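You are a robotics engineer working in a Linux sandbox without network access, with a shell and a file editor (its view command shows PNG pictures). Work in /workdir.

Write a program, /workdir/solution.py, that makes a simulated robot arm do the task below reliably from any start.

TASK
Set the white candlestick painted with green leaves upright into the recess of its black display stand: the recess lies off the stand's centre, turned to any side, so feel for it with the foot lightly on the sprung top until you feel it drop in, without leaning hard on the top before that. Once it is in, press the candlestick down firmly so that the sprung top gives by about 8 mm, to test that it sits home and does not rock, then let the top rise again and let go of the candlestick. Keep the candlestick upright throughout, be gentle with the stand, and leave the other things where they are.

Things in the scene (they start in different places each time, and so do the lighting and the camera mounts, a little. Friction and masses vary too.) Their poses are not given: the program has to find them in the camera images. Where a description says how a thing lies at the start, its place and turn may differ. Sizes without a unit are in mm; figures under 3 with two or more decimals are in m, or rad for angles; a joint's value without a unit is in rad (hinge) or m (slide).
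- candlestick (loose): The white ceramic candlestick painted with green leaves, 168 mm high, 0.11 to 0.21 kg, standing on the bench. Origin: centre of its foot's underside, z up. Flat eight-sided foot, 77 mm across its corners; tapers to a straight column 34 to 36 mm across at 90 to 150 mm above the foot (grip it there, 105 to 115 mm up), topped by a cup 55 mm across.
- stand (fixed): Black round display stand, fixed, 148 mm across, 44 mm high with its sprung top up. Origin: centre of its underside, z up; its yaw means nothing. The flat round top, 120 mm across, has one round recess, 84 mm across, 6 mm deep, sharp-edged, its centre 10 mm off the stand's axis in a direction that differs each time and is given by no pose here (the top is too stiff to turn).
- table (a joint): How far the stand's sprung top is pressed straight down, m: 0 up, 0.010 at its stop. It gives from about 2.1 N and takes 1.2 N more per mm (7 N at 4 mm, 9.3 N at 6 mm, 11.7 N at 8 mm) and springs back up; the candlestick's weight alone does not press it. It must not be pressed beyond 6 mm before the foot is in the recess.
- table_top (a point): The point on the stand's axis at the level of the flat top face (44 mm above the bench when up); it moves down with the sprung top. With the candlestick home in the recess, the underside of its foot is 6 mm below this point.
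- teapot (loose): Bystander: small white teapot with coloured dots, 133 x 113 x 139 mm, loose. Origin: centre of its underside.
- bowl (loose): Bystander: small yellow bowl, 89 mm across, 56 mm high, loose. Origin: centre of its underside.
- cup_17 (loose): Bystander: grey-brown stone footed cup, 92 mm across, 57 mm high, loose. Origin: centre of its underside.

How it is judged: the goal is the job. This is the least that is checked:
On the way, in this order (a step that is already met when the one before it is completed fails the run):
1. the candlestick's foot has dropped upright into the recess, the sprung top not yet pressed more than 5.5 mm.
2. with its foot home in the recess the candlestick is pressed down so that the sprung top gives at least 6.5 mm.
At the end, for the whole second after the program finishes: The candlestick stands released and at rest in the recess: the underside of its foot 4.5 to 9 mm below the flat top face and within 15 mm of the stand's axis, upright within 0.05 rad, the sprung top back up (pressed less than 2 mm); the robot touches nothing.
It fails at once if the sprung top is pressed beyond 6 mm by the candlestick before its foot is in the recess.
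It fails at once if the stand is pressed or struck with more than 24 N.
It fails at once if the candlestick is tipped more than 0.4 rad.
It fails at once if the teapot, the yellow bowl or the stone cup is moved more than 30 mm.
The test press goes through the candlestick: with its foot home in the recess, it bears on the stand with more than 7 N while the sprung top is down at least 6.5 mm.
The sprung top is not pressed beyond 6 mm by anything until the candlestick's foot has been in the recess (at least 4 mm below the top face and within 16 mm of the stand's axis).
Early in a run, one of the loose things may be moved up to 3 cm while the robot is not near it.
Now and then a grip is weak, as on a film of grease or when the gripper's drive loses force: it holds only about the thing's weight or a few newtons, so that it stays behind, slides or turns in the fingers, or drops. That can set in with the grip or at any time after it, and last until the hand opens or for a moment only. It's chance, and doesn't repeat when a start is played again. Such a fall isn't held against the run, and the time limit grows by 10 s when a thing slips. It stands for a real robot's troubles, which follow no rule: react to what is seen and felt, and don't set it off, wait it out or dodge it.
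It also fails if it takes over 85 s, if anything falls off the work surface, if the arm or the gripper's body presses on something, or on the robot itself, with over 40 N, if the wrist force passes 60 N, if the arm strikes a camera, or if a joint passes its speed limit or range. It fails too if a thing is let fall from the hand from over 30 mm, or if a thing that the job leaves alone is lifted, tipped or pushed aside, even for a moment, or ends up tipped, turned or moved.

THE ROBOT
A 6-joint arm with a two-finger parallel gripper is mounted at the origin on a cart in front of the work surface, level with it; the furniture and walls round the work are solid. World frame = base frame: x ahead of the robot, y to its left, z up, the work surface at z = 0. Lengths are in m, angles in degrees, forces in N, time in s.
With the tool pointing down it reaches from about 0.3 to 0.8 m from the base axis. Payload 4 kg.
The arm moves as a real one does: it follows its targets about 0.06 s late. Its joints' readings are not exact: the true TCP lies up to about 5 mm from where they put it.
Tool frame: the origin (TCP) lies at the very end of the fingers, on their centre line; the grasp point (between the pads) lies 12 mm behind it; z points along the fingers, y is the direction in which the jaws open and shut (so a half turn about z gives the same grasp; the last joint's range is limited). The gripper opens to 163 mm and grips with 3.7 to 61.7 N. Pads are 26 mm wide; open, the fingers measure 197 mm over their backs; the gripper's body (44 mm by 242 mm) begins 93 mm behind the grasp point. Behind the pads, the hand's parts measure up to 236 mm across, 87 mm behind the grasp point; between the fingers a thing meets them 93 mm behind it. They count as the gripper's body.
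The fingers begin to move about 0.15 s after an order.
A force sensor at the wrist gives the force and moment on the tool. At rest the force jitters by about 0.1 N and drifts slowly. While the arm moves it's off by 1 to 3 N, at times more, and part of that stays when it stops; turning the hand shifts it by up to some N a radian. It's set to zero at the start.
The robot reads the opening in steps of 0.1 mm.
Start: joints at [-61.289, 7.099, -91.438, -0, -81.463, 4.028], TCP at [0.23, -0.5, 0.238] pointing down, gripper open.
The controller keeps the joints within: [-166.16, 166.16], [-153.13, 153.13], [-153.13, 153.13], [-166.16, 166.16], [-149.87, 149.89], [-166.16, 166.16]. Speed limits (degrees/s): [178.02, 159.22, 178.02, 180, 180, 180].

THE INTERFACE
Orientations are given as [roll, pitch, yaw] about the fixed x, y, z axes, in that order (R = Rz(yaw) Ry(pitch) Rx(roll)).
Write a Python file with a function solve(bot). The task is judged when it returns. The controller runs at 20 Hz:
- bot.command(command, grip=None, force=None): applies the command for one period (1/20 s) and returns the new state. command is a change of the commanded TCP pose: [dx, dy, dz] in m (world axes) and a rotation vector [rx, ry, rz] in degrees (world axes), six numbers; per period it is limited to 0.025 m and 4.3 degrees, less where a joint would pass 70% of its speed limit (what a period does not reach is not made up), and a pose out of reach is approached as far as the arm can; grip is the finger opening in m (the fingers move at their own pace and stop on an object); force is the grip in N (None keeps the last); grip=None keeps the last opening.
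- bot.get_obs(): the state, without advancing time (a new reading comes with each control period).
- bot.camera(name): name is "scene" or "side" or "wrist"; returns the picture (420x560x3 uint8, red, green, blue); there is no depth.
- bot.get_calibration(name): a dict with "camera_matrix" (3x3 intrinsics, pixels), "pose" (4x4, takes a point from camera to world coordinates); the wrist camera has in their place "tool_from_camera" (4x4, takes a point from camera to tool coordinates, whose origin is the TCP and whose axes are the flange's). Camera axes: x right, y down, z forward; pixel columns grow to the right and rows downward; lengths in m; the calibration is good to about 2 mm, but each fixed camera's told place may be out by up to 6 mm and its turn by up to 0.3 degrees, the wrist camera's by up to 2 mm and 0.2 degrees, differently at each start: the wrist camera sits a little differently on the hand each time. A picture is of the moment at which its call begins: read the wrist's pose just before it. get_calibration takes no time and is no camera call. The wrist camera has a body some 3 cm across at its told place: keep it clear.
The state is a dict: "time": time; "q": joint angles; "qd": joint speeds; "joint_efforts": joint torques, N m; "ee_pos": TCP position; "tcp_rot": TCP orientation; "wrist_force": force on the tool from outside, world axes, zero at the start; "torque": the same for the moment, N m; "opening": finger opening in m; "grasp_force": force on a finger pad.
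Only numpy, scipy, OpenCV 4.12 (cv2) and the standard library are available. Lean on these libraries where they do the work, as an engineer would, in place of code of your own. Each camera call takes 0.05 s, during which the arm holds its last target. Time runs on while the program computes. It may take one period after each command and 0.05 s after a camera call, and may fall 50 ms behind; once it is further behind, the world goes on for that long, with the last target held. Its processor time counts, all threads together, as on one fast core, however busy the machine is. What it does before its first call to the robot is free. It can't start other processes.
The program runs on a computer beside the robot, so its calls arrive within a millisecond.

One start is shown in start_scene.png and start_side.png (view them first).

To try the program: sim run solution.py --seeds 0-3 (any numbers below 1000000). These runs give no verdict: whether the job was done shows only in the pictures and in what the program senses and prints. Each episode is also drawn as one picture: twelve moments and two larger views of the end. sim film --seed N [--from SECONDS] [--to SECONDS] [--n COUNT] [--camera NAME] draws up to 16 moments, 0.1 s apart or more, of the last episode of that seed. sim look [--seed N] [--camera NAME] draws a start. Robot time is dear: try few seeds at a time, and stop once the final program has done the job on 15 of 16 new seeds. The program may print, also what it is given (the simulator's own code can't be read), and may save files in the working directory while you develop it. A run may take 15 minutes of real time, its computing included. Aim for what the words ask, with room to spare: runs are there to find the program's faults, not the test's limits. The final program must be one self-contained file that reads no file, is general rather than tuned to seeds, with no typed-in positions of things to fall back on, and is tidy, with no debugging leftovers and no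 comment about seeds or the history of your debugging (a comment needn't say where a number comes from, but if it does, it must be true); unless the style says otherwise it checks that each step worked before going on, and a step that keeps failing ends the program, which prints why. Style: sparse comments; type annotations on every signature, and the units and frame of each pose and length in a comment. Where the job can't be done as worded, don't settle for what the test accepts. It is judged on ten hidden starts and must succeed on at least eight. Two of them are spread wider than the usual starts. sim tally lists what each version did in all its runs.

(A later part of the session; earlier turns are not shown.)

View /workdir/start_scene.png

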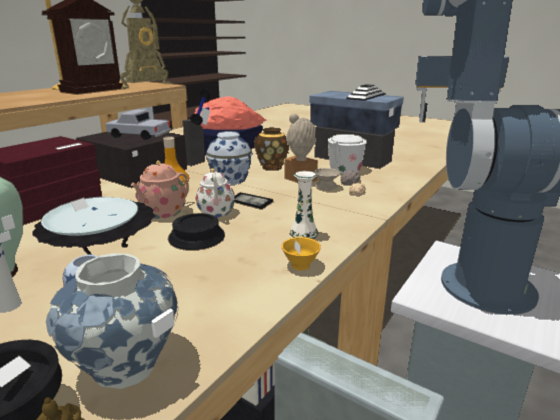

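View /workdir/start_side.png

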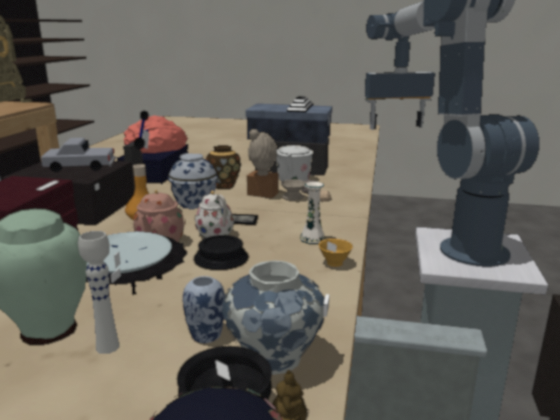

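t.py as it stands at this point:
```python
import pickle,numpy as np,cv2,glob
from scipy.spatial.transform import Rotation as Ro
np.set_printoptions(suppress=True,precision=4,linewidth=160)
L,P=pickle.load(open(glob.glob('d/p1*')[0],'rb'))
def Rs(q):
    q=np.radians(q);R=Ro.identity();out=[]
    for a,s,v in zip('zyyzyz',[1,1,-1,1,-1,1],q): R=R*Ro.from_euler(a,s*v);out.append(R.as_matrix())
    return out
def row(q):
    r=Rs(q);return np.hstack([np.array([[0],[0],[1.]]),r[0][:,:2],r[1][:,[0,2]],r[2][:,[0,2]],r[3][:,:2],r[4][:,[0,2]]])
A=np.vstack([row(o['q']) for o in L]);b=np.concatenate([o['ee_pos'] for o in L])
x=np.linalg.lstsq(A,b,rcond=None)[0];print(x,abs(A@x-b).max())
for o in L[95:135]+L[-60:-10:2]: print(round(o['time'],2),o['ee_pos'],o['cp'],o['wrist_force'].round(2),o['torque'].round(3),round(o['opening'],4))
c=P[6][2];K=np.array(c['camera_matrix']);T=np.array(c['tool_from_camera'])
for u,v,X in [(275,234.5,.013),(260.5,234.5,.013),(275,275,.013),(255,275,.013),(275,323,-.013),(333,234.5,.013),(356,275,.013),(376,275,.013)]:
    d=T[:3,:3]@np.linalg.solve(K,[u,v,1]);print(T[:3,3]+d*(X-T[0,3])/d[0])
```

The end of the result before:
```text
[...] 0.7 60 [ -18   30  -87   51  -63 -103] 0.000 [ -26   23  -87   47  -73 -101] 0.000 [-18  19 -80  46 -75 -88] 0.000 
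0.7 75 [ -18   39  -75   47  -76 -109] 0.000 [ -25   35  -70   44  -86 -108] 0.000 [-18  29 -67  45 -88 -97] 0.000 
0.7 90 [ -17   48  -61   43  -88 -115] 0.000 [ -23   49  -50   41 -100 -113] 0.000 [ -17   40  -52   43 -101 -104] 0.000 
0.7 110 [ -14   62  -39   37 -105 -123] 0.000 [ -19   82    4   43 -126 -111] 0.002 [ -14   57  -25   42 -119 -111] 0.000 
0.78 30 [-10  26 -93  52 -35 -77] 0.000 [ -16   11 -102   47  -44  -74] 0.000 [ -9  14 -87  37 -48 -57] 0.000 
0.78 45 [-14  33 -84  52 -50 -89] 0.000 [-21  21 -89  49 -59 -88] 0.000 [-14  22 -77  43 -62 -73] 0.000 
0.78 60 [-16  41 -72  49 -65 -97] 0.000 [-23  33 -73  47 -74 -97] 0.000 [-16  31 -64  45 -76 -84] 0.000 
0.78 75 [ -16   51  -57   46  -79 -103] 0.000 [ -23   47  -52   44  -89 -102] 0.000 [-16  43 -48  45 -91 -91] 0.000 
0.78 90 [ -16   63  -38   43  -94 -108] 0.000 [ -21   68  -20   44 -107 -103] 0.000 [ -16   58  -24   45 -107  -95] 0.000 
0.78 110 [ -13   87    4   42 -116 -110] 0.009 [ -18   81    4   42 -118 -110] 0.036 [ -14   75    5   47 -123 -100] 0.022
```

```bash
cd /workdir; cat > part1.py <<'E'
"""Set the candlestick into the recess of its sprung stand, test-press it and let go.

Lengths are in m, forces in N, angles in rad. Points and poses are in the world (robot base)
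frame unless a comment says otherwise; poses are 4x4 matrices.
"""
from dataclasses import dataclass
from typing import Any, Iterator, Optional

import cv2
import numpy as np
from scipy.ndimage import map_coordinates
from scipy.optimize import least_squares
from scipy.spatial.transform import Rotation

Array = np.ndarray

PERIOD = 0.05  # s
UP = np.array([0.0, 0.0, 1.0])  # world

# Candlestick, m, from the centre of its foot's underside.
RIM_HEIGHT = 0.167
RIM_RADIUS = 0.027  # to the corners of the teal line round the cup
GRIP_HEIGHT = 0.110

# Stand, m, from the centre of its underside.
TOP_HEIGHT = 0.044
TOP_RADIUS = 0.060
BASE_RADIUS = 0.074
BASE_HEIGHT = 0.008
RECESS_RADIUS = 0.042
RECESS_OFFSET = 0.010
RECESS_DEPTH = 0.006

# The hand comes in at a slant: from straight above, the fingers would meet the cup first.
TILT = np.radians(45)  # tool z from straight down
PAD_DEPTH = 0.026  # m, tool frame: the column crosses the pads this far behind the TCP
SEARCH_AREA = ((0.28, 0.80), (-0.50, 0.52))  # m, world x and y: the bench within reach


class Failure(Exception):
    """A step failed for good."""


def pose_of(position: Array, rotation: Rotation) -> Array:
    pose = np.eye(4)
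    pose[:3, :3], pose[:3, 3] = rotation.as_matrix(), position
    return pose


def ring(radius: float, angles: Array, z: float = 0.0) -> Array:
    """Points (m) on a level circle round the z axis."""
    return np.stack([radius * np.cos(angles), radius * np.sin(angles), np.full_like(angles, z)], -1)


def hand_rotation(heading: float, tilt: float = TILT) -> Rotation:
    """World rotation of a tool that leans towards `heading`, jaws level, camera on top."""
    return Rotation.from_euler("xyz", [np.pi, -tilt, heading])


def easy_heading(point: Array) -> float:
    """World heading that keeps the wrist off the base and its singularity at `point` (m)."""
    turn = np.interp(np.hypot(point[0], point[1]), [0.36, 0.45, 0.60], [70, 58, 48])
    return np.arctan2(point[1], point[0]) + np.radians(turn)


def grip_position(foot: Array, hand: Rotation) -> Array:
    """TCP position that holds the candlestick with its foot at `foot` (both m, world)."""
    return foot + GRIP_HEIGHT * UP + PAD_DEPTH * hand.apply(UP)


@dataclass
class View:
    image: Array  # RGB, float32
    matrix: Array  # intrinsics, pixels
    camera: Array  # world from camera
    tool: Array  # world from tool

    def project(self, points: Array) -> Array:
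        """Pixels (column, row) of world points (m)."""
        rays = (points - self.camera[:3, 3]) @ self.camera[:3, :3] @ self.matrix.T
        return rays[..., :2] / rays[..., 2:]

    def rectify(self, channel: Array, corner: Array, size: tuple, step: float) -> Array:
        """`channel` on the level grid of pitch `step` from `corner` (m, world); rows go along y."""
        to_pixels = self.matrix @ np.linalg.inv(self.camera)[:3]
        grid = np.array([[step, 0, corner[0]], [0, step, corner[1]], [0, 0, corner[2]], [0, 0, 1]])
        return cv2.warpPerspective(channel, to_pixels @ grid, size,
                                   flags=cv2.INTER_LINEAR | cv2.WARP_INVERSE_MAP,
                                   borderMode=cv2.BORDER_REPLICATE)

    def teal(self) -> Array:
        red, green, blue = cv2.split(self.image)
        return np.log((np.minimum(green, blue) + 12) / (red + 12))

    def brightness(self) -> Array:
        return np.log(self.image[..., 0] + 12)


def sample(channel: Array, pixels: Array) -> Array:
    return map_coordinates(channel, [pixels[..., 1], pixels[..., 0]], order=1, mode="nearest")


def peaks(profiles: Array, offsets: Array) -> tuple[Array, Array]:
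    """Place and height of the maximum of each row, the place refined by its neighbours."""
    rows = np.arange(len(profiles))
    best = profiles.argmax(1).clip(1, len(offsets) - 2)
    left, mid, right = (profiles[rows, best + k] for k in (-1, 0, 1))
    shift = (0.5 * (right - left) / np.maximum(2 * mid - left - right, 1e-6)).clip(-1, 1)
    return offsets[best] + shift * (offsets[1] - offsets[0]), mid


def ring_samples(plan: Array, radius: float, step: float, count: int = 16) -> Array:
    """For every cell of a rectified picture, its values on a circle of `radius` (m) round it."""
    size = plan.shape[::-1]
    return np.array([cv2.warpAffine(plan, np.array([[1, 0, -x], [0, 1, -y]]), size,
                                    borderMode=cv2.BORDER_REPLICATE)
                     for x, y, _ in ring(radius / step, np.arange(count) * 2 * np.pi / count)])


def best_cells(score: Array, corner: Array, step: float, count: int) -> Iterator[Array]:
    """World points (m) of the highest separate peaks of a rectified score map."""
    for _ in range(count):
        _, _, _, cell = cv2.minMaxLoc(score)
        cv2.circle(score, cell, int(0.025 / step), -1e3, -1)
        yield corner + step * np.array([*cell, 0])


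def search_grid(z: float, step: float) -> tuple[Array, tuple]:
    (x0, x1), (y0, y1) = SEARCH_AREA
    return np.array([x0, y0, z]), (int((x1 - x0) / step), int((y1 - y0) / step))


def fit_stand(view: View, guess: Array) -> tuple[Array, float]:
    """Stand's origin (m, world) from its outline, and the share of the outline that fits."""
    angles = np.linspace(0, 2 * np.pi, 120, endpoint=False)
    shape = np.vstack([ring(BASE_RADIUS, angles), ring(BASE_RADIUS, angles, BASE_HEIGHT),
                       ring(TOP_RADIUS, angles, TOP_HEIGHT)])
    normals = ring(1.0, angles[::2])[:, :2]
    light = cv2.GaussianBlur(view.image[..., 0], (0, 0), 0.7)
    centre = np.array([guess[0], guess[1], 0.0])
    for reach in (8, 4, 2.5):  # pixels
        outline = shape[(view.project(shape + centre) @ normals.T).argmax(0)]
        start = view.project(outline + centre)
        offsets = np.arange(-reach, reach + 0.1, 0.5)
        line = start[:, None] + offsets[:, None] * normals[:, None]
        outer, inner = (sample(light, line + side * normals[:, None]) for side in (0.7, -0.7))
        dark = sample(light, line - 2.5 * normals[:, None])
        found, strength = peaks((outer - inner) / (dark + 20), offsets)

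        def misfit(xy: Array) -> Array:
            return ((view.project(outline + [*xy, 0]) - start) * normals).sum(1) - found

        fit = least_squares(misfit, centre[:2], loss="cauchy", f_scale=0.7, x_scale=1e-3)
        centre[:2] = fit.x
    return centre, float(np.mean((np.abs(fit.fun) < 1.5) & (strength > 0.1)))


def find_stand(view: View) -> tuple[Array, float]:
    step = 0.004
    corner, size = search_grid(BASE_HEIGHT, step)
    plan = view.rectify(cv2.GaussianBlur(view.brightness(), (0, 0), 1.0), corner, size, step)
    inside = np.maximum(ring_samples(plan, 0.064, step), ring_samples(plan, 0.035, step))
    score = (ring_samples(plan, 0.086, step) - inside).clip(-0.7, 0.7).mean(0)
    return max((fit_stand(view, cell) for cell in best_cells(score, corner, step, 2)),
               key=lambda fit: fit[1])


def rim_outline(pose: Array) -> tuple[Array, Array]:
    """World points (m) along the eight sides of the cup's rim, and the sides' outward normals."""
    angles = np.arange(9) * np.pi / 4 + np.pi / 8
    corners = ring(RIM_RADIUS, angles)
    share = np.linspace(0.15, 0.85, 6)[:, None, None]
    points = (corners[:-1] * (1 - share) + corners[1:] * share).reshape(-1, 3)
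    normals = np.tile(ring(1.0, angles[:-1] + np.pi / 8), (6, 1))
    return points @ pose[:3, :3].T + pose[:3, 3], normals @ pose[:3, :3].T


def fit_rim(view: View, guess: Array, free: tuple, reaches: tuple = (0.005, 0.0025, 0.0015)
            ) -> tuple[Array, float]:
    """World pose of the cup's rim, and the share of the rim that fits.

    `free` lists which of (x, y, z, turn about x, y, z) may change; `reaches` are the
    distances (m) searched to either side of the rim in each pass.
    """
    teal = cv2.GaussianBlur(view.teal(), (0, 0), 0.8)
    pose = guess

    def moved(values: Array) -> Array:
        change = np.zeros(6)
        change[list(free)] = values
        turn = Rotation.from_rotvec(change[3:] / RIM_RADIUS).as_matrix()
        result = pose.copy()
        result[:3, :3], result[:3, 3] = turn @ pose[:3, :3], pose[:3, 3] + change[:3]
        return result

    for reach in reaches:
        points, normals = rim_outline(pose)
        offsets = np.linspace(-reach, reach, 25)
        found, strength = peaks(sample(teal, view.project(
            points[:, None] + offsets[:, None] * normals[:, None])), offsets)
        strength -= np.median(sample(teal, view.project(points - 0.005 * normals)))
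        seen = view.project(points + found[:, None] * normals)
        along = view.project(points + 1e-3 * np.cross(pose[:3, 2], normals)) - view.project(points)
        across = along[:, ::-1] * [1, -1] / np.linalg.norm(along, axis=1, keepdims=True)
        valid = strength > 0.08

        def misfit(values: Array) -> Array:
            error = ((view.project(rim_outline(moved(values))[0]) - seen) * across).sum(1)
            return np.r_[error * valid, 30 * values]

        fit = least_squares(misfit, np.zeros(len(free)), loss="soft_l1", f_scale=0.7,
                            x_scale=1e-3, max_nfev=8)
        pose = moved(fit.x)
    return pose, float(np.mean(valid & (np.abs(fit.fun[:len(valid)]) < 1.5)))


def rim_guess(view: View, centre: Array, tilt: Rotation = Rotation.identity()) -> Array:
    """World pose of a rim at `centre` (m), turned so that its sides lie on the teal line."""
    teal = cv2.dilate(view.teal(), np.ones((2, 2)))
    poses = [pose_of(centre, tilt * Rotation.from_euler("z", yaw))
             for yaw in np.arange(8) * np.pi / 32]
    return max(poses, key=lambda pose: sample(teal, view.project(rim_outline(pose)[0])).mean())


def find_rim(view: View, corner: Array, size: tuple, step: float) -> tuple[Array, float]:
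    """Best upright rim (world pose, share that fits) on a level grid from `corner` (m, world)."""
    plan = view.rectify(view.teal(), corner, size, step)
    line = ring_samples(cv2.dilate(plan, np.ones((3, 3))), 0.96 * RIM_RADIUS, step)
    inside = ring_samples(cv2.blur(plan, (2, 2)), 0.65 * RIM_RADIUS, step)
    score = (line - inside).clip(-0.3, 0.25).mean(0) - inside.std(0)
    return max((fit_rim(view, rim_guess(view, cell), (0, 1, 5))
                for cell in best_cells(score, corner, step, 2)), key=lambda fit: fit[1])


class Arm:
    def __init__(self, bot: Any) -> None:
        self.bot = bot
        self.state = bot.get_obs()
        self.target = self.position  # commanded TCP position, m, world
        self.hand = self.rotation  # commanded TCP rotation, world

    @property
    def position(self) -> Array:
        return np.array(self.state["ee_pos"])

    @property
    def rotation(self) -> Rotation:
        return Rotation.from_euler("xyz", self.state["tcp_rot"], degrees=True)

    @property
    def force(self) -> Array:
        return np.array(self.state["wrist_force"])

    def step(self, target: Array, hand: Optional[Rotation] = None, **jaws: float) -> None:
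        """Command the TCP to `target` (m, world) for one period."""
        hand = self.hand if hand is None else hand
        turn = (hand * self.hand.inv()).as_rotvec(degrees=True)
        self.state = self.bot.command(np.r_[target - self.target, turn], **jaws)
        self.target, self.hand = np.array(target), hand

    def hold(self, periods: int, **jaws: float) -> Array:
        """Stay put; returns the mean wrist force (N, world) of the later half of the wait."""
        forces = []
        for _ in range(periods):
            self.step(self.target, **jaws)
            forces.append(self.force)
        return np.mean(forces[periods // 2:], axis=0)

    def glide(self, goal: Array, hand: Optional[Rotation] = None, speed: float = 0.35
              ) -> Iterator[int]:
        """Move straight to `goal` (m, world) at up to `speed` (m/s), yielding every period."""
        start, first = self.target, self.hand
        turn = np.zeros(3) if hand is None else (hand * first.inv()).as_rotvec()
        distance = np.linalg.norm(goal - start)
        duration = max(1.57 * distance / speed, 1.4 * np.linalg.norm(turn), 2 * np.sqrt(distance))
        count = int(duration / PERIOD) + 1
        for index in range(1, count + 1):
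            share = 0.5 - 0.5 * np.cos(np.pi * index / count)
            self.step(start + share * (goal - start), Rotation.from_rotvec(share * turn) * first)
            yield index

    def move(self, goal: Array, hand: Optional[Rotation] = None, speed: float = 0.35) -> None:
        """Move through free space to `goal` (m, world) and check the arrival."""
        for _ in range(3):
            for _ in self.glide(goal, hand, speed):
                pass
            self.hold(4)
            miss = (self.rotation * self.hand.inv()).magnitude()
            if np.linalg.norm(self.position - goal) < 0.004 and miss < 0.01:
                return
            self.hold(4)
            hand, self.target, self.hand = self.hand, self.position, self.rotation
        raise Failure(f"the arm does not reach {goal.round(3)}")

    def look(self) -> View:
        self.state = self.bot.get_obs()
        tool = pose_of(self.position, self.rotation)
        image = self.bot.camera("wrist").astype(np.float32)
        calibration = self.bot.get_calibration("wrist")
        return View(image, np.array(calibration["camera_matrix"]),
                    tool @ np.array(calibration["tool_from_camera"]), tool)

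E
cat > rec.py <<'E'

import pickle as _pk, time as _tm
class _Rec:
    def __init__(s,b): s.b=b; s.log=[]; s.pics=[]; s.cp=np.array(b.get_obs()['ee_pos'])
    def get_obs(s): return s.b.get_obs()
    def get_calibration(s,n): return s.b.get_calibration(n)
    def camera(s,n):
        o=s.b.get_obs(); im=s.b.camera(n); s.pics.append((n,im,s.b.get_calibration(n),o)); return im
    def command(s,c,**k):
        o=s.b.command(c,**k); s.cp=s.cp+c[:3]; s.log.append(dict(o,cp=s.cp)); return o
_solve=solve
def solve(bot):
    r=_Rec(bot)
    try: _solve(r)
    finally:
        fn=f'/workdir/d/r_{int(_tm.time()*100)%1000000000}.pkl'; _pk.dump((r.log,r.pics),open(fn,'wb')); print(fn)
E
cat > ld.py <<'E'
import pickle,glob,numpy as np,cv2
from part1 import *
np.set_printoptions(suppress=True,precision=4,linewidth=170)
def mk(p):
    n,im,c,o=p;T=pose_of(o['ee_pos'],Rotation.from_euler('xyz',o['tcp_rot'],degrees=True))
    v=View(im.astype(np.float32),np.array(c['camera_matrix']),T@np.array(c['tool_from_camera']),T);v.t=o['time'];return v
def load(f):
    L,P=pickle.load(open(f,'rb'));return L,[mk(p) for p in P if p[0]=='wrist']
def bgr(v,g=1): return (255*(v.image[:,:,::-1]/255)**g).astype(np.uint8)
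def grid(I,n):
    I=list(I)+[I[0]*0]*(-len(I)%n);cv2.imwrite('m.png',np.vstack([np.hstack(I[i:i+n]) for i in range(0,len(I),n)]))
E
cat > t.py <<'E'
from ld import *
import time
L,V=load(glob.glob('d/p1*')[0])
for v in V:
    t=time.process_time();s=find_stand(v);t1=time.process_time();r=find_rim(v,*search_grid(RIM_HEIGHT,.002),.002);print(s,r[0][:3,3],r[1],t1-t,time.process_time()-t1)
E
python3 t.py
```

```text
(array([0.5881, 0.3205, 0.    ]), 1.0) [ 0.4971 -0.0734  0.167 ] 0.7291666666666666 0.0655075559999998 0.17043947400000015
(array([0.5908, 0.3192, 0.    ]), 1.0) [0.5047 0.4182 0.167 ] 0.4583333333333333 0.05141414599999994 0.12895344500000006
(array([0.5933, 0.3208, 0.    ]), 1.0) [ 0.4995 -0.0758  0.167 ] 0.9375 0.04313381500000002 0.13011796900000006
(array([0.5933, 0.319 , 0.    ]), 1.0) [0.7206 0.4672 0.167 ] 0.5208333333333334 0.04851454300000002 0.12305471700000004
```

```bash
cd /workdir; cat > e1.py <<'E'
def survey(arm,az):
    arm.move(np.array([.43*np.cos(az),.43*np.sin(az),.33]),hand_rotation(az,np.radians(15)));return arm.look()
def solve(bot):
    arm=Arm(bot)
    arm.move(arm.target+.08*UP)
    v1=survey(arm,-.3);rim,q=find_rim(v1,*search_grid(RIM_HEIGHT,.002),.002);print('rim',rim[:3,3],q)
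    v2=survey(arm,.4);st,q=find_stand(v2);print('stand',st,q)
    hs=hand_rotation(easy_heading(st));fw=hs.apply(UP)*[1,1,0]/np.sin(TILT)
    arm.move(st-.10*fw+.21*UP,hs);st,q=fit_stand(arm.look(),st);print(st,q)
    foot=rim[:3,3]*[1,1,0];h=easy_heading(foot);yaw=np.arctan2(rim[1,0],rim[0,0]);h+=(yaw-h+np.pi/8)%(np.pi/4)-np.pi/8
    hand=hand_rotation(h)
    arm.hold(1,grip=.11)
    arm.move(grip_position(foot,hand)-.10*hand.apply(UP)+.045*UP,hand)
    v=arm.look();rim,q=find_rim(v,rim[:3,3]-[.07,.07,0],(94,94),.0015);print(rim[:3,3],q)
    rim,q=fit_rim(v,rim,(0,1,2,5));print(rim[:3,3],q)
    if q<.6: return
    foot=rim[:3,3]*[1,1,0];yaw=np.arctan2(rim[1,0],rim[0,0]);h+=(yaw-h+np.pi/8)%(np.pi/4)-np.pi/8;hand=hand_rotation(h)
    arm.move(grip_position(foot,hand),hand,.15)
    def rep(tag,rim):
        v=arm.look();rim,q=fit_rim(v,rim,range(6));T=np.linalg.inv(v.tool)@rim;print(tag,round(arm.state['time'],2),rim[:3,3].round(4),rim[:3,2].round(3),T[:3,3].round(4),q,arm.state['opening'],arm.force.round(2));return T
    T=rep('open',rim)
    arm.hold(22,grip=0.0,force=15);arm.hold(6,force=50)
    cur=lambda:pose_of(arm.position,arm.rotation)@T
    T=rep('closed',cur())
    arm.move(arm.target+.1*UP);T=rep('lifted',cur())
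    arm.move(grip_position(st+.1*UP,hs),hs);T=rep('over',cur())
    arm.move(grip_position(st+.052*UP,hs));f0=arm.hold(10)
    print('descend',arm.state['time'])
    for i in range(60):
        arm.step(arm.target-.0003*UP)
        if arm.force[2]-f0[2]>3:break
    arm.hold(10);T=rep('touch',cur())
    c=arm.target.copy()
    for i in range(130):
        r=min(.01,i*.0005);a=max(0,i-20)*.05
        arm.step(c+r*np.array([np.cos(a),np.sin(a),0]))
        if np.linalg.norm(arm.force[:2]-f0[:2])>6:break
    arm.hold(10);T=rep('slid',cur())
E
cat part1.py e1.py rec.py > dev.py; sim run dev.py --seeds 0
```

```text
seed 0: ran (22.93 s, 0.08 s of it while the program computed)
  peaks (forces smoothed over 0.04 s; joint_speed as a share of its limit): {'wrist_N': 7.6, 'joint_speed': 0.64}
  printed:
    rim [ 0.49291673 -0.05648404  0.167     ] 1.0
    stand [0.58742107 0.31808563 0.        ] 0.9833333333333333
    [0.59315628 0.31829092 0.        ] 1.0
    [ 0.4981192  -0.07534635  0.167     ] 0.9375
    [ 0.49698731 -0.07576575  0.16920208] 0.9166666666666666
    open 9.78 [ 0.4972 -0.0765  0.1681] [-0.006 -0.005  1.   ] [ 0.0414  0.0012 -0.0676] 0.9583333333333334 0.109988 [-3.06 -2.64 -1.74]
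    closed 11.23 [ 0.4968 -0.0757  0.168 ] [-0.007 -0.001  1.   ] [ 0.0407 -0.0002 -0.0669] 0.9791666666666666 0.033232000000000005 [-2.72 -2.11 -2.62]
    lifted 12.13 [ 0.4976 -0.0767  0.2697] [-0.007 -0.003  1.   ] [ 0.0407 -0.0002 -0.067 ] 0.9583333333333334 0.033232000000000005 [-2.77 -2.48 -3.46]
    over 14.23 [0.5922 0.3186 0.267 ] [ 0.006 -0.01   1.   ] [ 0.0406 -0.0002 -0.0672] 1.0 0.033232000000000005 [-2.8  -3.94 -2.71]
    descend 15.4333
    touch 17.58 [0.593  0.3182 0.2104] [ 0.001 -0.002  1.   ] [ 0.0409 -0.0003 -0.067 ] 1.0 0.033232000000000005 [-2.45 -3.3   0.56]
    slid 21.58 [0.5849 0.3255 0.2108] [-0.019 -0.019  1.   ] [ 0.04   -0.0009 -0.0676] 0.9791666666666666 0.033356000000000004 [ 4.38 -3.74 -4.43]
    /workdir/d/r_921908137.pkl
seed 0 drawn, picture: /workdir/pics/film_3_0.png
1 run
```

```bash
cd /workdir; cat > t.py <<'E'
from ld import *
L,V=load('d/r_921908137.pkl')
grid([bgr(v,.7) for v in V],3)
for o in L:
    if o['time']>14.8 or 9.7<o['time']<11.3: print(round(o['time'],2),(o['ee_pos']*1e3).round(1),((o['cp']-o['ee_pos'])*1e3).round(1),o['wrist_force'].round(1),o['torque'].round(2),round(o['opening']*1e3,1),round(o['grasp_force'],1))
E
python3 t.py
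```

View /workdir/m.png

```text
9.73 [511.3 -64.4  91. ] [ 0.5 -0.4  0.6] [-3.1 -2.5 -1.7] [-0.44  0.56  0.02] 110.0 0.0
9.78 [511.3 -64.4  91. ] [ 0.5 -0.4  0.6] [-3.1 -2.6 -1.7] [-0.44  0.57  0.03] 110.0 0.0
9.88 [511.4 -64.5  91.2] [ 0.4 -0.3  0.4] [-3.  -2.8 -1.7] [-0.44  0.56  0.03] 110.0 0.0
9.93 [511.4 -64.5  91.4] [ 0.3 -0.3  0.2] [-3.2 -2.4 -1.6] [-0.44  0.56  0.02] 110.0 0.0
9.98 [511.5 -64.5  91.5] [ 0.3 -0.3  0.1] [-3.2 -2.5 -1.6] [-0.44  0.56  0.03] 110.0 0.0
10.03 [511.6 -64.6  91.6] [ 0.2 -0.2 -0. ] [-2.9 -2.2 -1.9] [-0.44  0.57  0.03] 105.8 0.0
10.08 [511.7 -64.7  91.8] [ 0.1 -0.1 -0.2] [-2.8 -2.2 -1.6] [-0.44  0.56  0.03] 97.8 0.0
10.13 [511.8 -64.7  91.9] [-0.  -0.1 -0.3] [-2.7 -2.4 -1.7] [-0.43  0.55  0.02] 88.7 0.0
10.18 [511.8 -64.8  91.9] [-0.  -0.1 -0.3] [-2.8 -2.4 -1.6] [-0.44  0.56  0.02] 79.0 0.0
10.23 [511.8 -64.7  91.9] [-0.  -0.1 -0.3] [-2.9 -2.4 -1.5] [-0.44  0.56  0.02] 69.3 0.0
10.28 [511.8 -64.8  91.9] [-0.  -0.1 -0.3] [-2.6 -2.2 -1.5] [-0.44  0.56  0.03] 59.4 0.0
10.33 [511.8 -64.8  91.9] [-0.  -0.1 -0.3] [-2.8 -2.3 -1.6] [-0.43  0.55  0.03] 49.6 0.0
10.38 [511.8 -64.8  91.9] [-0.  -0.1 -0.3] [-3.  -2.4 -1.5] [-0.44  0.55  0.03] 39.8 0.0
10.43 [511.8 -64.8  91.9] [-0.1 -0.  -0.3] [-2.9 -2.3 -2.1] [-0.37  0.65  0.05] 34.0 14.0
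10.48 [511.8 -64.8  91.9] [-0.1 -0.  -0.3] [-2.6 -2.3 -1.8] [-0.42  0.62  0.04] 34.0 14.1
10.53 [511.8 -64.8  91.9] [-0.1 -0.  -0.3] [-2.7 -2.2 -1.8] [-0.42  0.61  0.03] 34.0 14.1
10.58 [511.8 -64.8  91.9] [-0.1 -0.  -0.3] [-2.8 -2.3 -1.8] [-0.42  0.61  0.03] 34.0 14.1
10.63 [511.8 -64.8  91.9] [-0.1 -0.  -0.3] [-2.8 -2.3 -1.6] [-0.42  0.61  0.03] 34.0 14.1
10.68 [511.8 -64.8  91.9] [-0.1 -0.  -0.3] [-2.7 -2.1 -1.8] [-0.43  0.6   0.03] 34.0 14.1
10.73 [511.8 -64.8  91.9] [-0.1 -0.  -0.3] [-2.9 -2.3 -2.1] [-0.41  0.6   0.02] 34.0 14.1
10.78 [511.8 -64.8  91.9] [-0.1 -0.  -0.3] [-2.8 -2.4 -1.7] [-0.42  0.61  0.04] 34.0 14.1
10.83 [511.8 -64.8  91.9] [-0.1 -0.  -0.3] [-2.9 -2.3 -1.7] [-0.42  0.61  0.03] 34.0 14.1
10.88 [511.8 -64.8  91.9] [-0.1 -0.  -0.3] [-2.8 -2.2 -1.5] [-0.42  0.61  0.03] 34.0 14.1
10.93 [511.8 -64.8  91.9] [-0.1 -0.  -0.3] [-2.7 -2.3 -1.8] [-0.42  0.61  0.03] 34.0 14.1
10.98 [511.8 -64.8  91.9] [-0.1 -0.  -0.3] [-2.6 -2.3 -2.5] [-0.52  0.68  0.03] 33.2 47.7
11.03 [511.8 -64.8  91.9] [-0.1 -0.  -0.3] [-2.9 -2.4 -2.5] [-0.52  0.69  0.03] 33.2 47.6
11.08 [511.8 -64.8  91.9] [-0.1 -0.  -0.3] [-2.8 -2.4 -2.7] [-0.51  0.68  0.04] 33.2 47.6
11.13 [511.8 -64.8  91.9] [-0.1 -0.  -0.3] [-2.7 -2.5 -2.7] [-0.5   0.68  0.03] 33.2 47.6
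11.18 [511.8 -64.8  91.9] [-0.1 -0.  -0.3] [-2.8 -2.2 -2.6] [-0.51  0.68  0.04] 33.2 47.6
11.23 [511.8 -64.8  91.9] [-0.1 -0.  -0.3] [-2.7 -2.1 -2.6] [-0.51  0.68  0.03] 33.2 47.6
14.83 [595.2 335.6 138.3] [2.3 0.6 5.3] [-2.8 -3.8 -3. ] [-0.85  0.2   0.06] 33.2 47.7
14.88 [595.4 335.6 139.1] [2.1 0.5 4.5] [-2.8 -4.6 -3.4] [-0.86  0.21  0.07] 33.2 47.7
14.93 [595.7 335.7 140.3] [1.8 0.4 3.3] [-2.6 -4.1 -3.1] [-0.86  0.23  0.08] 33.2 47.7
14.98 [595.9 335.8 141.5] [1.5 0.3 2.2] [-3.2 -3.7 -3.1] [-0.85  0.23  0.09] 33.2 47.7
15.03 [596.2 335.9 142.3] [1.3 0.3 1.3] [-2.7 -4.2 -2.8] [-0.85  0.23  0.08] 33.2 47.7
15.08 [596.3 335.9 142.7] [1.1 0.3 0.9] [-3.  -3.6 -2.6] [-0.85  0.24  0.09] 33.2 47.7
15.13 [596.4 335.9 142.9] [1.1 0.3 0.7] [-3.1 -3.9 -2.8] [-0.86  0.24  0.1 ] 33.2 47.7
15.18 [596.5 335.9 143. ] [0.9 0.2 0.6] [-2.9 -3.7 -2.9] [-0.86  0.24  0.09] 33.2 47.7
15.23 [596.7 336.  143.3] [0.7 0.2 0.3] [-2.5 -4.2 -2.9] [-0.86  0.23  0.08] 33.2 47.7
15.28 [597.  336.  143.5] [0.5 0.1 0.1] [-2.6 -3.8 -2.9] [-0.86  0.24  0.08] 33.2 47.7
15.33 [597.1 336.1 143.7] [ 0.3  0.1 -0.1] [-2.7 -3.9 -3.1] [-0.86  0.24  0.09] 33.2 47.7
15.38 [597.2 336.1 143.8] [ 0.2  0.1 -0.2] [-2.8 -4.2 -3. ] [-0.87  0.24  0.08] 33.2 47.7
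15.43 [597.3 336.1 143.9] [ 0.2  0.  -0.3] [-2.7 -4.  -2.9] [-0.87  0.23  0.08] 33.2 47.7
15.48 [597.3 336.1 144. ] [ 0.1  0.  -0.6] [-2.9 -4.  -2.9] [-0.87  0.25  0.09] 33.2 47.7
15.53 [597.4 336.2 144. ] [ 0. -0. -1.] [-2.9 -4.2 -3.1] [-0.87  0.24  0.09] 33.2 47.7
15.58 [597.6 336.2 144. ] [-0.1 -0.  -1.3] [-2.6 -4.3 -3. ] [-0.87  0.23  0.08] 33.2 47.7
15.63 [597.7 336.3 144.1] [-0.2 -0.1 -1.7] [-2.4 -4.1 -3.1] [-0.86  0.24  0.09] 33.2 47.7
15.68 [597.8 336.2 144.1] [-0.4 -0.1 -2. ] [-2.1 -3.9 -3.1] [-0.86  0.23  0.08] 33.2 47.7
15.73 [598.  336.2 144.2] [-0.6 -0.  -2.4] [-2.1 -3.8 -2.8] [-0.87  0.23  0.07] 33.2 47.7
15.78 [598.2 336.2 144.2] [-0.7  0.  -2.6] [-2.2 -3.8 -2.9] [-0.86  0.23  0.08] 33.2 47.7
15.83 [598.2 336.1 143.9] [-0.8  0.  -2.7] [-2.4 -3.7 -2.8] [-0.86  0.24  0.08] 33.2 47.7
15.88 [598.2 336.2 143.4] [-0.8  0.  -2.5] [-2.3 -3.8 -3. ] [-0.86  0.24  0.08] 33.2 47.7
15.93 [598.2 336.2 142.8] [-0.7  0.  -2.2] [-2.4 -3.7 -3. ] [-0.86  0.24  0.08] 33.2 47.7
15.98 [598.2 336.2 142.2] [-0.7  0.  -1.9] [-2.5 -3.6 -2.9] [-0.86  0.23  0.08] 33.2 47.7
16.03 [598.1 336.2 141.7] [-0.7 -0.  -1.7] [-2.3 -4.  -2.7] [-0.86  0.24  0.08] 33.2 47.7
16.08 [598.2 336.2 141.2] [-0.7 -0.  -1.5] [-2.3 -4.1 -3. ] [-0.86  0.24  0.08] 33.2 47.7
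16.13 [598.2 336.2 140.9] [-0.7 -0.1 -1.5] [-2.7 -3.9 -3. ] [-0.86  0.24  0.08] 33.2 47.7
16.18 [598.2 336.2 140.6] [-0.8 -0.1 -1.5] [-2.8 -4.  -2.8] [-0.87  0.23  0.08] 33.2 47.7
16.23 [598.3 336.3 140.4] [-0.8 -0.1 -1.5] [-2.6 -3.8 -3. ] [-0.86  0.24  0.09] 33.2 47.7
16.28 [598.3 336.3 140.1] [-0.8 -0.1 -1.6] [-2.8 -3.9 -3. ] [-0.86  0.24  0.09] 33.2 47.7
16.33 [598.4 336.3 139.9] [-0.9 -0.2 -1.7] [-2.7 -4.  -2.7] [-0.85  0.25  0.09] 33.2 47.7
16.38 [598.4 336.4 139.6] [-0.9 -0.2 -1.7] [-3.1 -4.1 -2.7] [-0.85  0.24  0.09] 33.2 47.7
16.43 [598.5 336.4 139.4] [-1.  -0.2 -1.8] [-3.1 -4.5 -2.7] [-0.86  0.24  0.08] 33.2 47.7
16.48 [598.5 336.4 139.1] [-1.  -0.2 -1.8] [-2.3 -4.  -3. ] [-0.85  0.23  0.07] 33.2 47.7
16.53 [598.3 336.4 138.7] [-0.9 -0.2 -1.6] [-2.8 -3.7 -2.6] [-0.86  0.24  0.07] 33.2 47.7
16.58 [598.1 336.3 138.1] [-0.6 -0.2 -1.4] [-2.7 -3.8 -3. ] [-0.86  0.23  0.08] 33.2 47.7
16.63 [597.9 336.3 137.5] [-0.4 -0.1 -1.1] [-2.6 -3.8 -3. ] [-0.86  0.24  0.08] 33.2 47.7
16.68 [597.8 336.2 137.1] [-0.3  0.  -0.9] [-3.2 -3.7 -3. ] [-0.87  0.24  0.09] 33.2 47.7
16.73 [597.7 336.1 136.6] [-0.2  0.1 -0.8] [-2.7 -3.4 -2.8] [-0.86  0.24  0.08] 33.2 47.7
16.78 [597.7 336.  136.3] [-0.2  0.1 -0.8] [-2.8 -3.9 -2.9] [-0.87  0.23  0.08] 33.2 47.7
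16.83 [597.7 336.  136. ] [-0.2  0.1 -0.7] [-2.6 -3.7 -3. ] [-0.86  0.24  0.08] 33.2 47.7
16.88 [597.6 336.  135.7] [-0.2  0.1 -0.7] [-2.2 -4.  -2.8] [-0.87  0.23  0.08] 33.2 47.7
16.93 [597.7 336.1 135.4] [-0.2  0.1 -0.8] [-2.2 -3.9 -1.5] [-0.65  0.2   0.08] 33.2 47.6
16.98 [597.7 336.2 135.3] [-0.2 -0.1 -1. ] [-2.5 -3.6 -0.4] [-0.55  0.22  0.1 ] 33.2 47.6
17.03 [597.7 336.2 135.1] [-0.2 -0.1 -1.1] [-3.1 -3.8 -0.1] [-0.52  0.27  0.13] 33.2 47.5
17.08 [597.7 336.3 134.9] [-0.3 -0.1 -1.2] [-3.1 -3.7  0.3] [-0.49  0.32  0.17] 33.2 47.5
17.13 [597.7 336.3 134.6] [-0.2 -0.1 -0.9] [-3.1 -3.4  0.6] [-0.44  0.28  0.14] 33.2 47.5
17.18 [597.7 336.2 134.4] [-0.2 -0.1 -0.7] [-3.1 -3.3  0.3] [-0.38  0.21  0.12] 33.2 47.6
17.23 [597.7 336.2 134.3] [-0.2 -0.1 -0.6] [-2.8 -3.5  0.6] [-0.36  0.19  0.11] 33.2 47.7
17.28 [597.7 336.2 134.3] [-0.2 -0.  -0.5] [-2.7 -3.1  0.5] [-0.35  0.18  0.11] 33.2 47.7
17.33 [597.7 336.2 134.3] [-0.2 -0.  -0.6] [-2.8 -3.2  0.4] [-0.35  0.17  0.11] 33.2 47.7
17.38 [597.7 336.2 134.3] [-0.2 -0.  -0.5] [-2.5 -3.4  0.6] [-0.35  0.17  0.1 ] 33.2 47.7
17.43 [597.6 336.2 134.2] [-0.2 -0.  -0.5] [-2.6 -3.4  0.4] [-0.34  0.14  0.09] 33.2 47.7
17.48 [597.6 336.2 134.2] [-0.2 -0.  -0.5] [-2.5 -3.3  0.3] [-0.34  0.11  0.07] 33.2 47.8
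17.53 [597.6 336.2 134.2] [-0.2 -0.  -0.5] [-2.4 -3.3  0.2] [-0.34  0.09  0.06] 33.2 47.8
17.58 [597.6 336.2 134.2] [-0.1 -0.  -0.5] [-2.5 -3.3  0.6] [-0.34  0.08  0.06] 33.2 47.8
17.68 [597.6 336.2 134.2] [-0.2 -0.  -0.4] [-2.8 -3.1  0.5] [-0.32  0.11  0.08] 33.2 47.8
17.73 [597.6 336.2 134.1] [ 0.3 -0.  -0.4] [-2.6 -3.1  0.6] [-0.29  0.11  0.09] 33.2 47.8
17.78 [597.6 336.2 133.9] [ 0.9  0.  -0.2] [-2.2 -3.2  1.2] [-0.24 -0.03  0.04] 33.2 48.0
17.83 [597.5 336.1 133.2] [1.5 0.1 0.5] [-1.7 -2.5  1.9] [-0.12 -0.13  0.02] 33.2 48.1
17.88 [597.4 335.9 132.5] [2.  0.2 1.2] [-2.  -2.2  2.2] [ 0.03 -0.09  0.07] 33.2 48.2
17.93 [597.8 335.9 132.1] [2.2 0.3 1.6] [-4.  -2.3  3. ] [0.04 0.3  0.26] 33.2 47.7
17.98 [598.6 336.  132.2] [1.9 0.2 1.5] [-4.9 -3.   2.6] [-0.14  0.36  0.29] 33.2 47.5
18.03 [599.6 336.  132.5] [1.4 0.2 1.2] [-4.3 -3.8  2.4] [-0.27  0.35  0.26] 33.2 47.5
18.08 [600.6 336.1 132.9] [0.9 0.1 0.8] [-3.7 -3.6  1.7] [-0.36  0.35  0.23] 33.2 47.4
18.13 [601.3 336.1 133.3] [0.7 0.  0.4] [-4.3 -4.2  1.5] [-0.43  0.32  0.21] 33.2 47.5
18.18 [601.9 336.2 133.6] [ 0.5 -0.   0.2] [-4.  -4.6  0.8] [-0.45  0.33  0.22] 33.2 47.5
18.23 [602.5 336.3 133.7] [ 0.5 -0.1 -0. ] [-4.2 -4.8  0.8] [-0.46  0.33  0.22] 33.2 47.5
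18.28 [602.9 336.3 133.8] [ 0.5 -0.1 -0.1] [-3.5 -4.   0.8] [-0.4   0.35  0.23] 33.2 47.5
18.33 [603.4 336.2 133.8] [ 0.6 -0.1 -0.1] [-3.6 -4.2  1.2] [-0.39  0.34  0.22] 33.2 47.5
18.38 [603.9 336.2 133.8] [ 0.6 -0.1 -0.1] [-3.4 -3.6  1.3] [-0.4   0.34  0.23] 33.2 47.6
18.43 [604.4 336.2 133.9] [ 0.5 -0.  -0.2] [-4.2 -3.9  1.1] [-0.39  0.34  0.22] 33.2 47.6
18.48 [604.9 336.2 133.9] [ 0.5 -0.  -0.2] [-3.8 -4.2  0.6] [-0.39  0.33  0.22] 33.2 47.6
18.53 [605.4 336.2 133.9] [ 0.5 -0.  -0.2] [-3.9 -3.9  1.3] [-0.39  0.33  0.22] 33.2 47.6
18.58 [605.9 336.2 134. ] [ 0.5  0.  -0.2] [-3.9 -3.7  1.1] [-0.4   0.33  0.22] 33.2 47.6
18.63 [606.5 336.1 134. ] [ 0.5  0.  -0.3] [-3.9 -3.6  0.4] [-0.4   0.34  0.22] 33.2 47.6
18.68 [607.  336.1 134. ] [ 0.5  0.  -0.3] [-4.1 -3.6  0.7] [-0.4   0.34  0.23] 33.2 47.6
18.73 [607.4 336.2 134. ] [ 0.   0.5 -0.3] [-3.8 -3.7  1. ] [-0.42  0.33  0.22] 33.2 47.6
18.78 [607.7 336.2 133.9] [-0.3  1.  -0.2] [-3.8 -3.7  1. ] [-0.44  0.32  0.21] 33.2 47.6
18.83 [607.8 336.2 133.9] [-0.5  1.5 -0.2] [-3.8 -3.7  0.8] [-0.44  0.3   0.21] 33.2 47.6
18.88 [607.8 336.2 133.9] [-0.6  2.  -0.2] [-3.3 -4.   0.9] [-0.45  0.24  0.19] 33.2 47.7
18.93 [607.8 336.2 133.9] [-0.7  2.4 -0.2] [-3.  -4.3  0.6] [-0.48  0.16  0.15] 33.2 47.8
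18.98 [607.8 336.4 133.9] [-0.8  2.7 -0.2] [-2.7 -5.2  0.5] [-0.62  0.07  0.07] 33.2 47.8
19.03 [607.8 336.9 133.9] [-1.   2.6 -0.2] [-2.9 -5.1  0.7] [-0.63  0.07  0.05] 33.2 47.7
19.08 [607.8 337.7 133.9] [-1.1  2.4 -0.2] [-2.9 -5.1  0.3] [-0.63  0.01  0.02] 33.2 47.8
19.13 [607.6 338.5 133.9] [-1.1  2.  -0.2] [-2.6 -5.3  0.8] [-0.64 -0.01  0.01] 33.2 47.8
19.18 [607.4 339.3 133.9] [-1.1  1.6 -0.2] [-3.  -5.   1.2] [-0.62 -0.01  0.01] 33.2 47.9
19.23 [607.2 340.1 133.9] [-1.2  1.3 -0.2] [-2.9 -4.4  1.1] [-0.61 -0.01  0.01] 33.2 47.9
19.28 [607.  340.8 133.9] [-1.3  1.  -0.1] [-2.9 -4.8  0.6] [-0.62 -0.01  0.02] 33.2 47.8
19.33 [606.9 341.5 133.9] [-1.4  0.8 -0.2] [-3.  -5.2 -0.2] [-0.63  0.02  0.03] 33.2 47.8
19.38 [606.7 342.  134.1] [-1.6  0.6 -0.4] [-2.6 -4.9  0.1] [-0.65  0.01  0.01] 33.2 47.8
19.43 [606.4 342.5 134.3] [-1.7  0.5 -0.6] [-2.2 -4.5  0.4] [-0.63 -0.05 -0.02] 33.2 47.9
19.48 [605.9 342.8 134.3] [-1.5  0.5 -0.6] [-2.1 -4.5 -0. ] [-0.58 -0.11 -0.05] 33.2 48.0
19.53 [605.3 343.2 134.2] [-1.3  0.5 -0.5] [-1.9 -4.4  0.2] [-0.55 -0.14 -0.05] 33.2 48.1
19.58 [604.7 343.5 134.2] [-1.   0.5 -0.4] [-1.3 -4.1  0.2] [-0.53 -0.16 -0.05] 33.2 48.2
19.63 [604.1 343.7 134.1] [-0.8  0.6 -0.4] [-1.7 -3.7  0.5] [-0.52 -0.16 -0.04] 33.2 48.2
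19.68 [603.6 344.  134.1] [-0.8  0.6 -0.3] [-1.9 -3.9  0.2] [-0.52 -0.18 -0.04] 33.2 48.2
19.73 [603.2 344.2 134. ] [-0.7  0.6 -0.3] [-1.8 -4.2  0.8] [-0.52 -0.19 -0.05] 33.2 48.2
19.78 [602.7 344.4 134. ] [-0.7  0.6 -0.2] [-1.4 -4.2  0.5] [-0.51 -0.21 -0.06] 33.2 48.2
19.83 [602.2 344.6 133.9] [-0.7  0.7 -0.2] [-1.9 -4.4  0.2] [-0.5  -0.21 -0.07] 33.2 48.3
19.88 [601.7 344.8 133.8] [-0.6  0.7 -0.1] [-2.  -4.3  0.3] [-0.5  -0.22 -0.06] 33.2 48.3
19.93 [601.2 345.  133.8] [-0.6  0.7 -0.1] [-1.7 -4.2  0.4] [-0.48 -0.23 -0.07] 33.2 48.3
19.98 [600.7 345.2 133.8] [-0.6  0.6 -0.1] [-1.8 -4.6  0.4] [-0.51 -0.21 -0.07] 33.2 48.3
20.03 [600.2 345.4 133.8] [-0.5  0.5 -0.1] [-1.7 -4.3 -0. ] [-0.52 -0.17 -0.05] 33.2 48.3
20.08 [599.5 345.6 133.6] [-0.3  0.4  0.1] [-3.  -3.8 -3.7] [-0.87  0.27  0.1 ] 33.2 47.6
20.13 [598.6 345.7 133.3] [0.1 0.4 0.4] [-2.4 -4.3 -3. ] [-0.87  0.25  0.09] 33.2 47.7
20.18 [597.9 345.8 133. ] [0.3 0.4 0.7] [-2.7 -4.  -2.9] [-0.87  0.24  0.08] 33.2 47.7
20.23 [597.5 345.9 133. ] [0.2 0.3 0.7] [-2.8 -4.1 -3.2] [-0.86  0.24  0.09] 33.2 47.7
20.28 [597.1 345.9 133.2] [0.1 0.2 0.5] [-2.7 -4.3 -2.8] [-0.87  0.24  0.09] 33.2 47.7
20.33 [596.8 346.  133.4] [-0.1  0.2  0.3] [-2.5 -4.  -2.9] [-0.86  0.23  0.09] 33.2 47.7
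20.38 [596.4 346.  133.6] [-0.3  0.1  0.1] [-2.4 -4.1 -2.8] [-0.86  0.24  0.08] 33.2 47.7
20.43 [596.1 346.  133.8] [-0.4  0.  -0.1] [-2.4 -4.  -2.8] [-0.87  0.23  0.07] 33.2 47.7
20.48 [595.6 345.9 133.9] [-0.4  0.  -0.2] [-2.6 -4.  -2.9] [-0.86  0.22  0.08] 33.2 47.7
20.53 [595.2 345.8 133.9] [-0.4 -0.  -0.2] [-2.3 -4.  -2.9] [-0.86  0.23  0.08] 33.2 47.7
20.58 [594.7 345.7 134. ] [-0.4 -0.1 -0.2] [-2.2 -3.9 -2.8] [-0.86  0.23  0.08] 33.2 47.7
20.63 [594.2 345.6 134. ] [-0.4 -0.2 -0.2] [-2.3 -4.3 -3.2] [-0.87  0.23  0.08] 33.2 47.7
20.68 [593.7 345.5 134. ] [-0.4 -0.3 -0.2] [-2.1 -4.1 -3.2] [-0.86  0.23  0.07] 33.2 47.7
20.73 [593.2 345.4 134. ] [-0.3 -0.4 -0.3] [-2.5 -3.7 -3.3] [-0.87  0.16  0.03] 33.2 47.7
20.78 [592.8 345.3 134. ] [-0.4 -0.5 -0.3] [-2.  -4.3 -2.8] [-0.9  -0.01 -0.06] 33.2 47.9
20.83 [592.5 345.2 134.1] [-0.5 -0.6 -0.4] [-1.  -4.2 -2.6] [-0.92 -0.2  -0.19] 33.2 48.1
20.88 [592.2 345.1 134.2] [-0.6 -0.8 -0.5] [ 0.1 -4.2 -3.2] [-0.96 -0.42 -0.3 ] 33.2 48.3
20.93 [591.9 345.  134.3] [-0.7 -1.  -0.6] [ 0.9 -4.3 -3.8] [-1.   -0.66 -0.44] 33.4 48.6
20.98 [591.6 344.9 134.4] [-0.8 -1.2 -0.7] [ 2.2 -4.5 -3.5] [-1.03 -0.94 -0.6 ] 33.4 48.9
21.03 [591.3 344.8 134.5] [-0.8 -1.5 -0.8] [ 3.3 -4.1 -3.8] [-1.06 -1.24 -0.77] 33.4 49.2
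21.08 [591.  344.6 134.6] [-0.9 -1.7 -0.9] [ 4.3 -4.4 -3.9] [-1.06 -1.41 -0.86] 33.4 49.4
21.13 [590.8 344.4 134.7] [-0.7 -1.5 -1. ] [ 4.6 -3.7 -4.1] [-1.05 -1.51 -0.91] 33.4 49.6
21.18 [590.7 344.2 134.8] [-0.6 -1.3 -1. ] [ 4.5 -3.7 -4.3] [-1.06 -1.51 -0.91] 33.4 49.7
21.23 [590.7 344.2 134.8] [-0.6 -1.3 -1.1] [ 4.7 -3.7 -4.3] [-1.06 -1.49 -0.9 ] 33.4 49.6
21.28 [590.7 344.2 134.8] [-0.6 -1.3 -1.1] [ 4.4 -3.6 -4.2] [-1.05 -1.49 -0.89] 33.4 49.6
21.33 [590.7 344.2 134.8] [-0.6 -1.3 -1.1] [ 4.7 -3.8 -4.3] [-1.05 -1.49 -0.89] 33.4 49.6
21.38 [590.7 344.2 134.8] [-0.6 -1.3 -1.1] [ 4.4 -3.7 -4.4] [-1.05 -1.49 -0.89] 33.4 49.6
21.43 [590.7 344.2 134.8] [-0.6 -1.3 -1. ] [ 4.4 -3.9 -4.4] [-1.06 -1.49 -0.89] 33.4 49.6
21.48 [590.7 344.2 134.8] [-0.6 -1.3 -1.1] [ 4.5 -3.7 -4.2] [-1.05 -1.48 -0.9 ] 33.4 49.6
21.53 [590.7 344.2 134.8] [-0.6 -1.3 -1.1] [ 4.4 -3.6 -4.2] [-1.05 -1.48 -0.9 ] 33.4 49.6
21.58 [590.7 344.2 134.8] [-0.6 -1.3 -1.1] [ 4.4 -3.7 -4.4] [-1.06 -1.48 -0.9 ] 33.4 49.6
```

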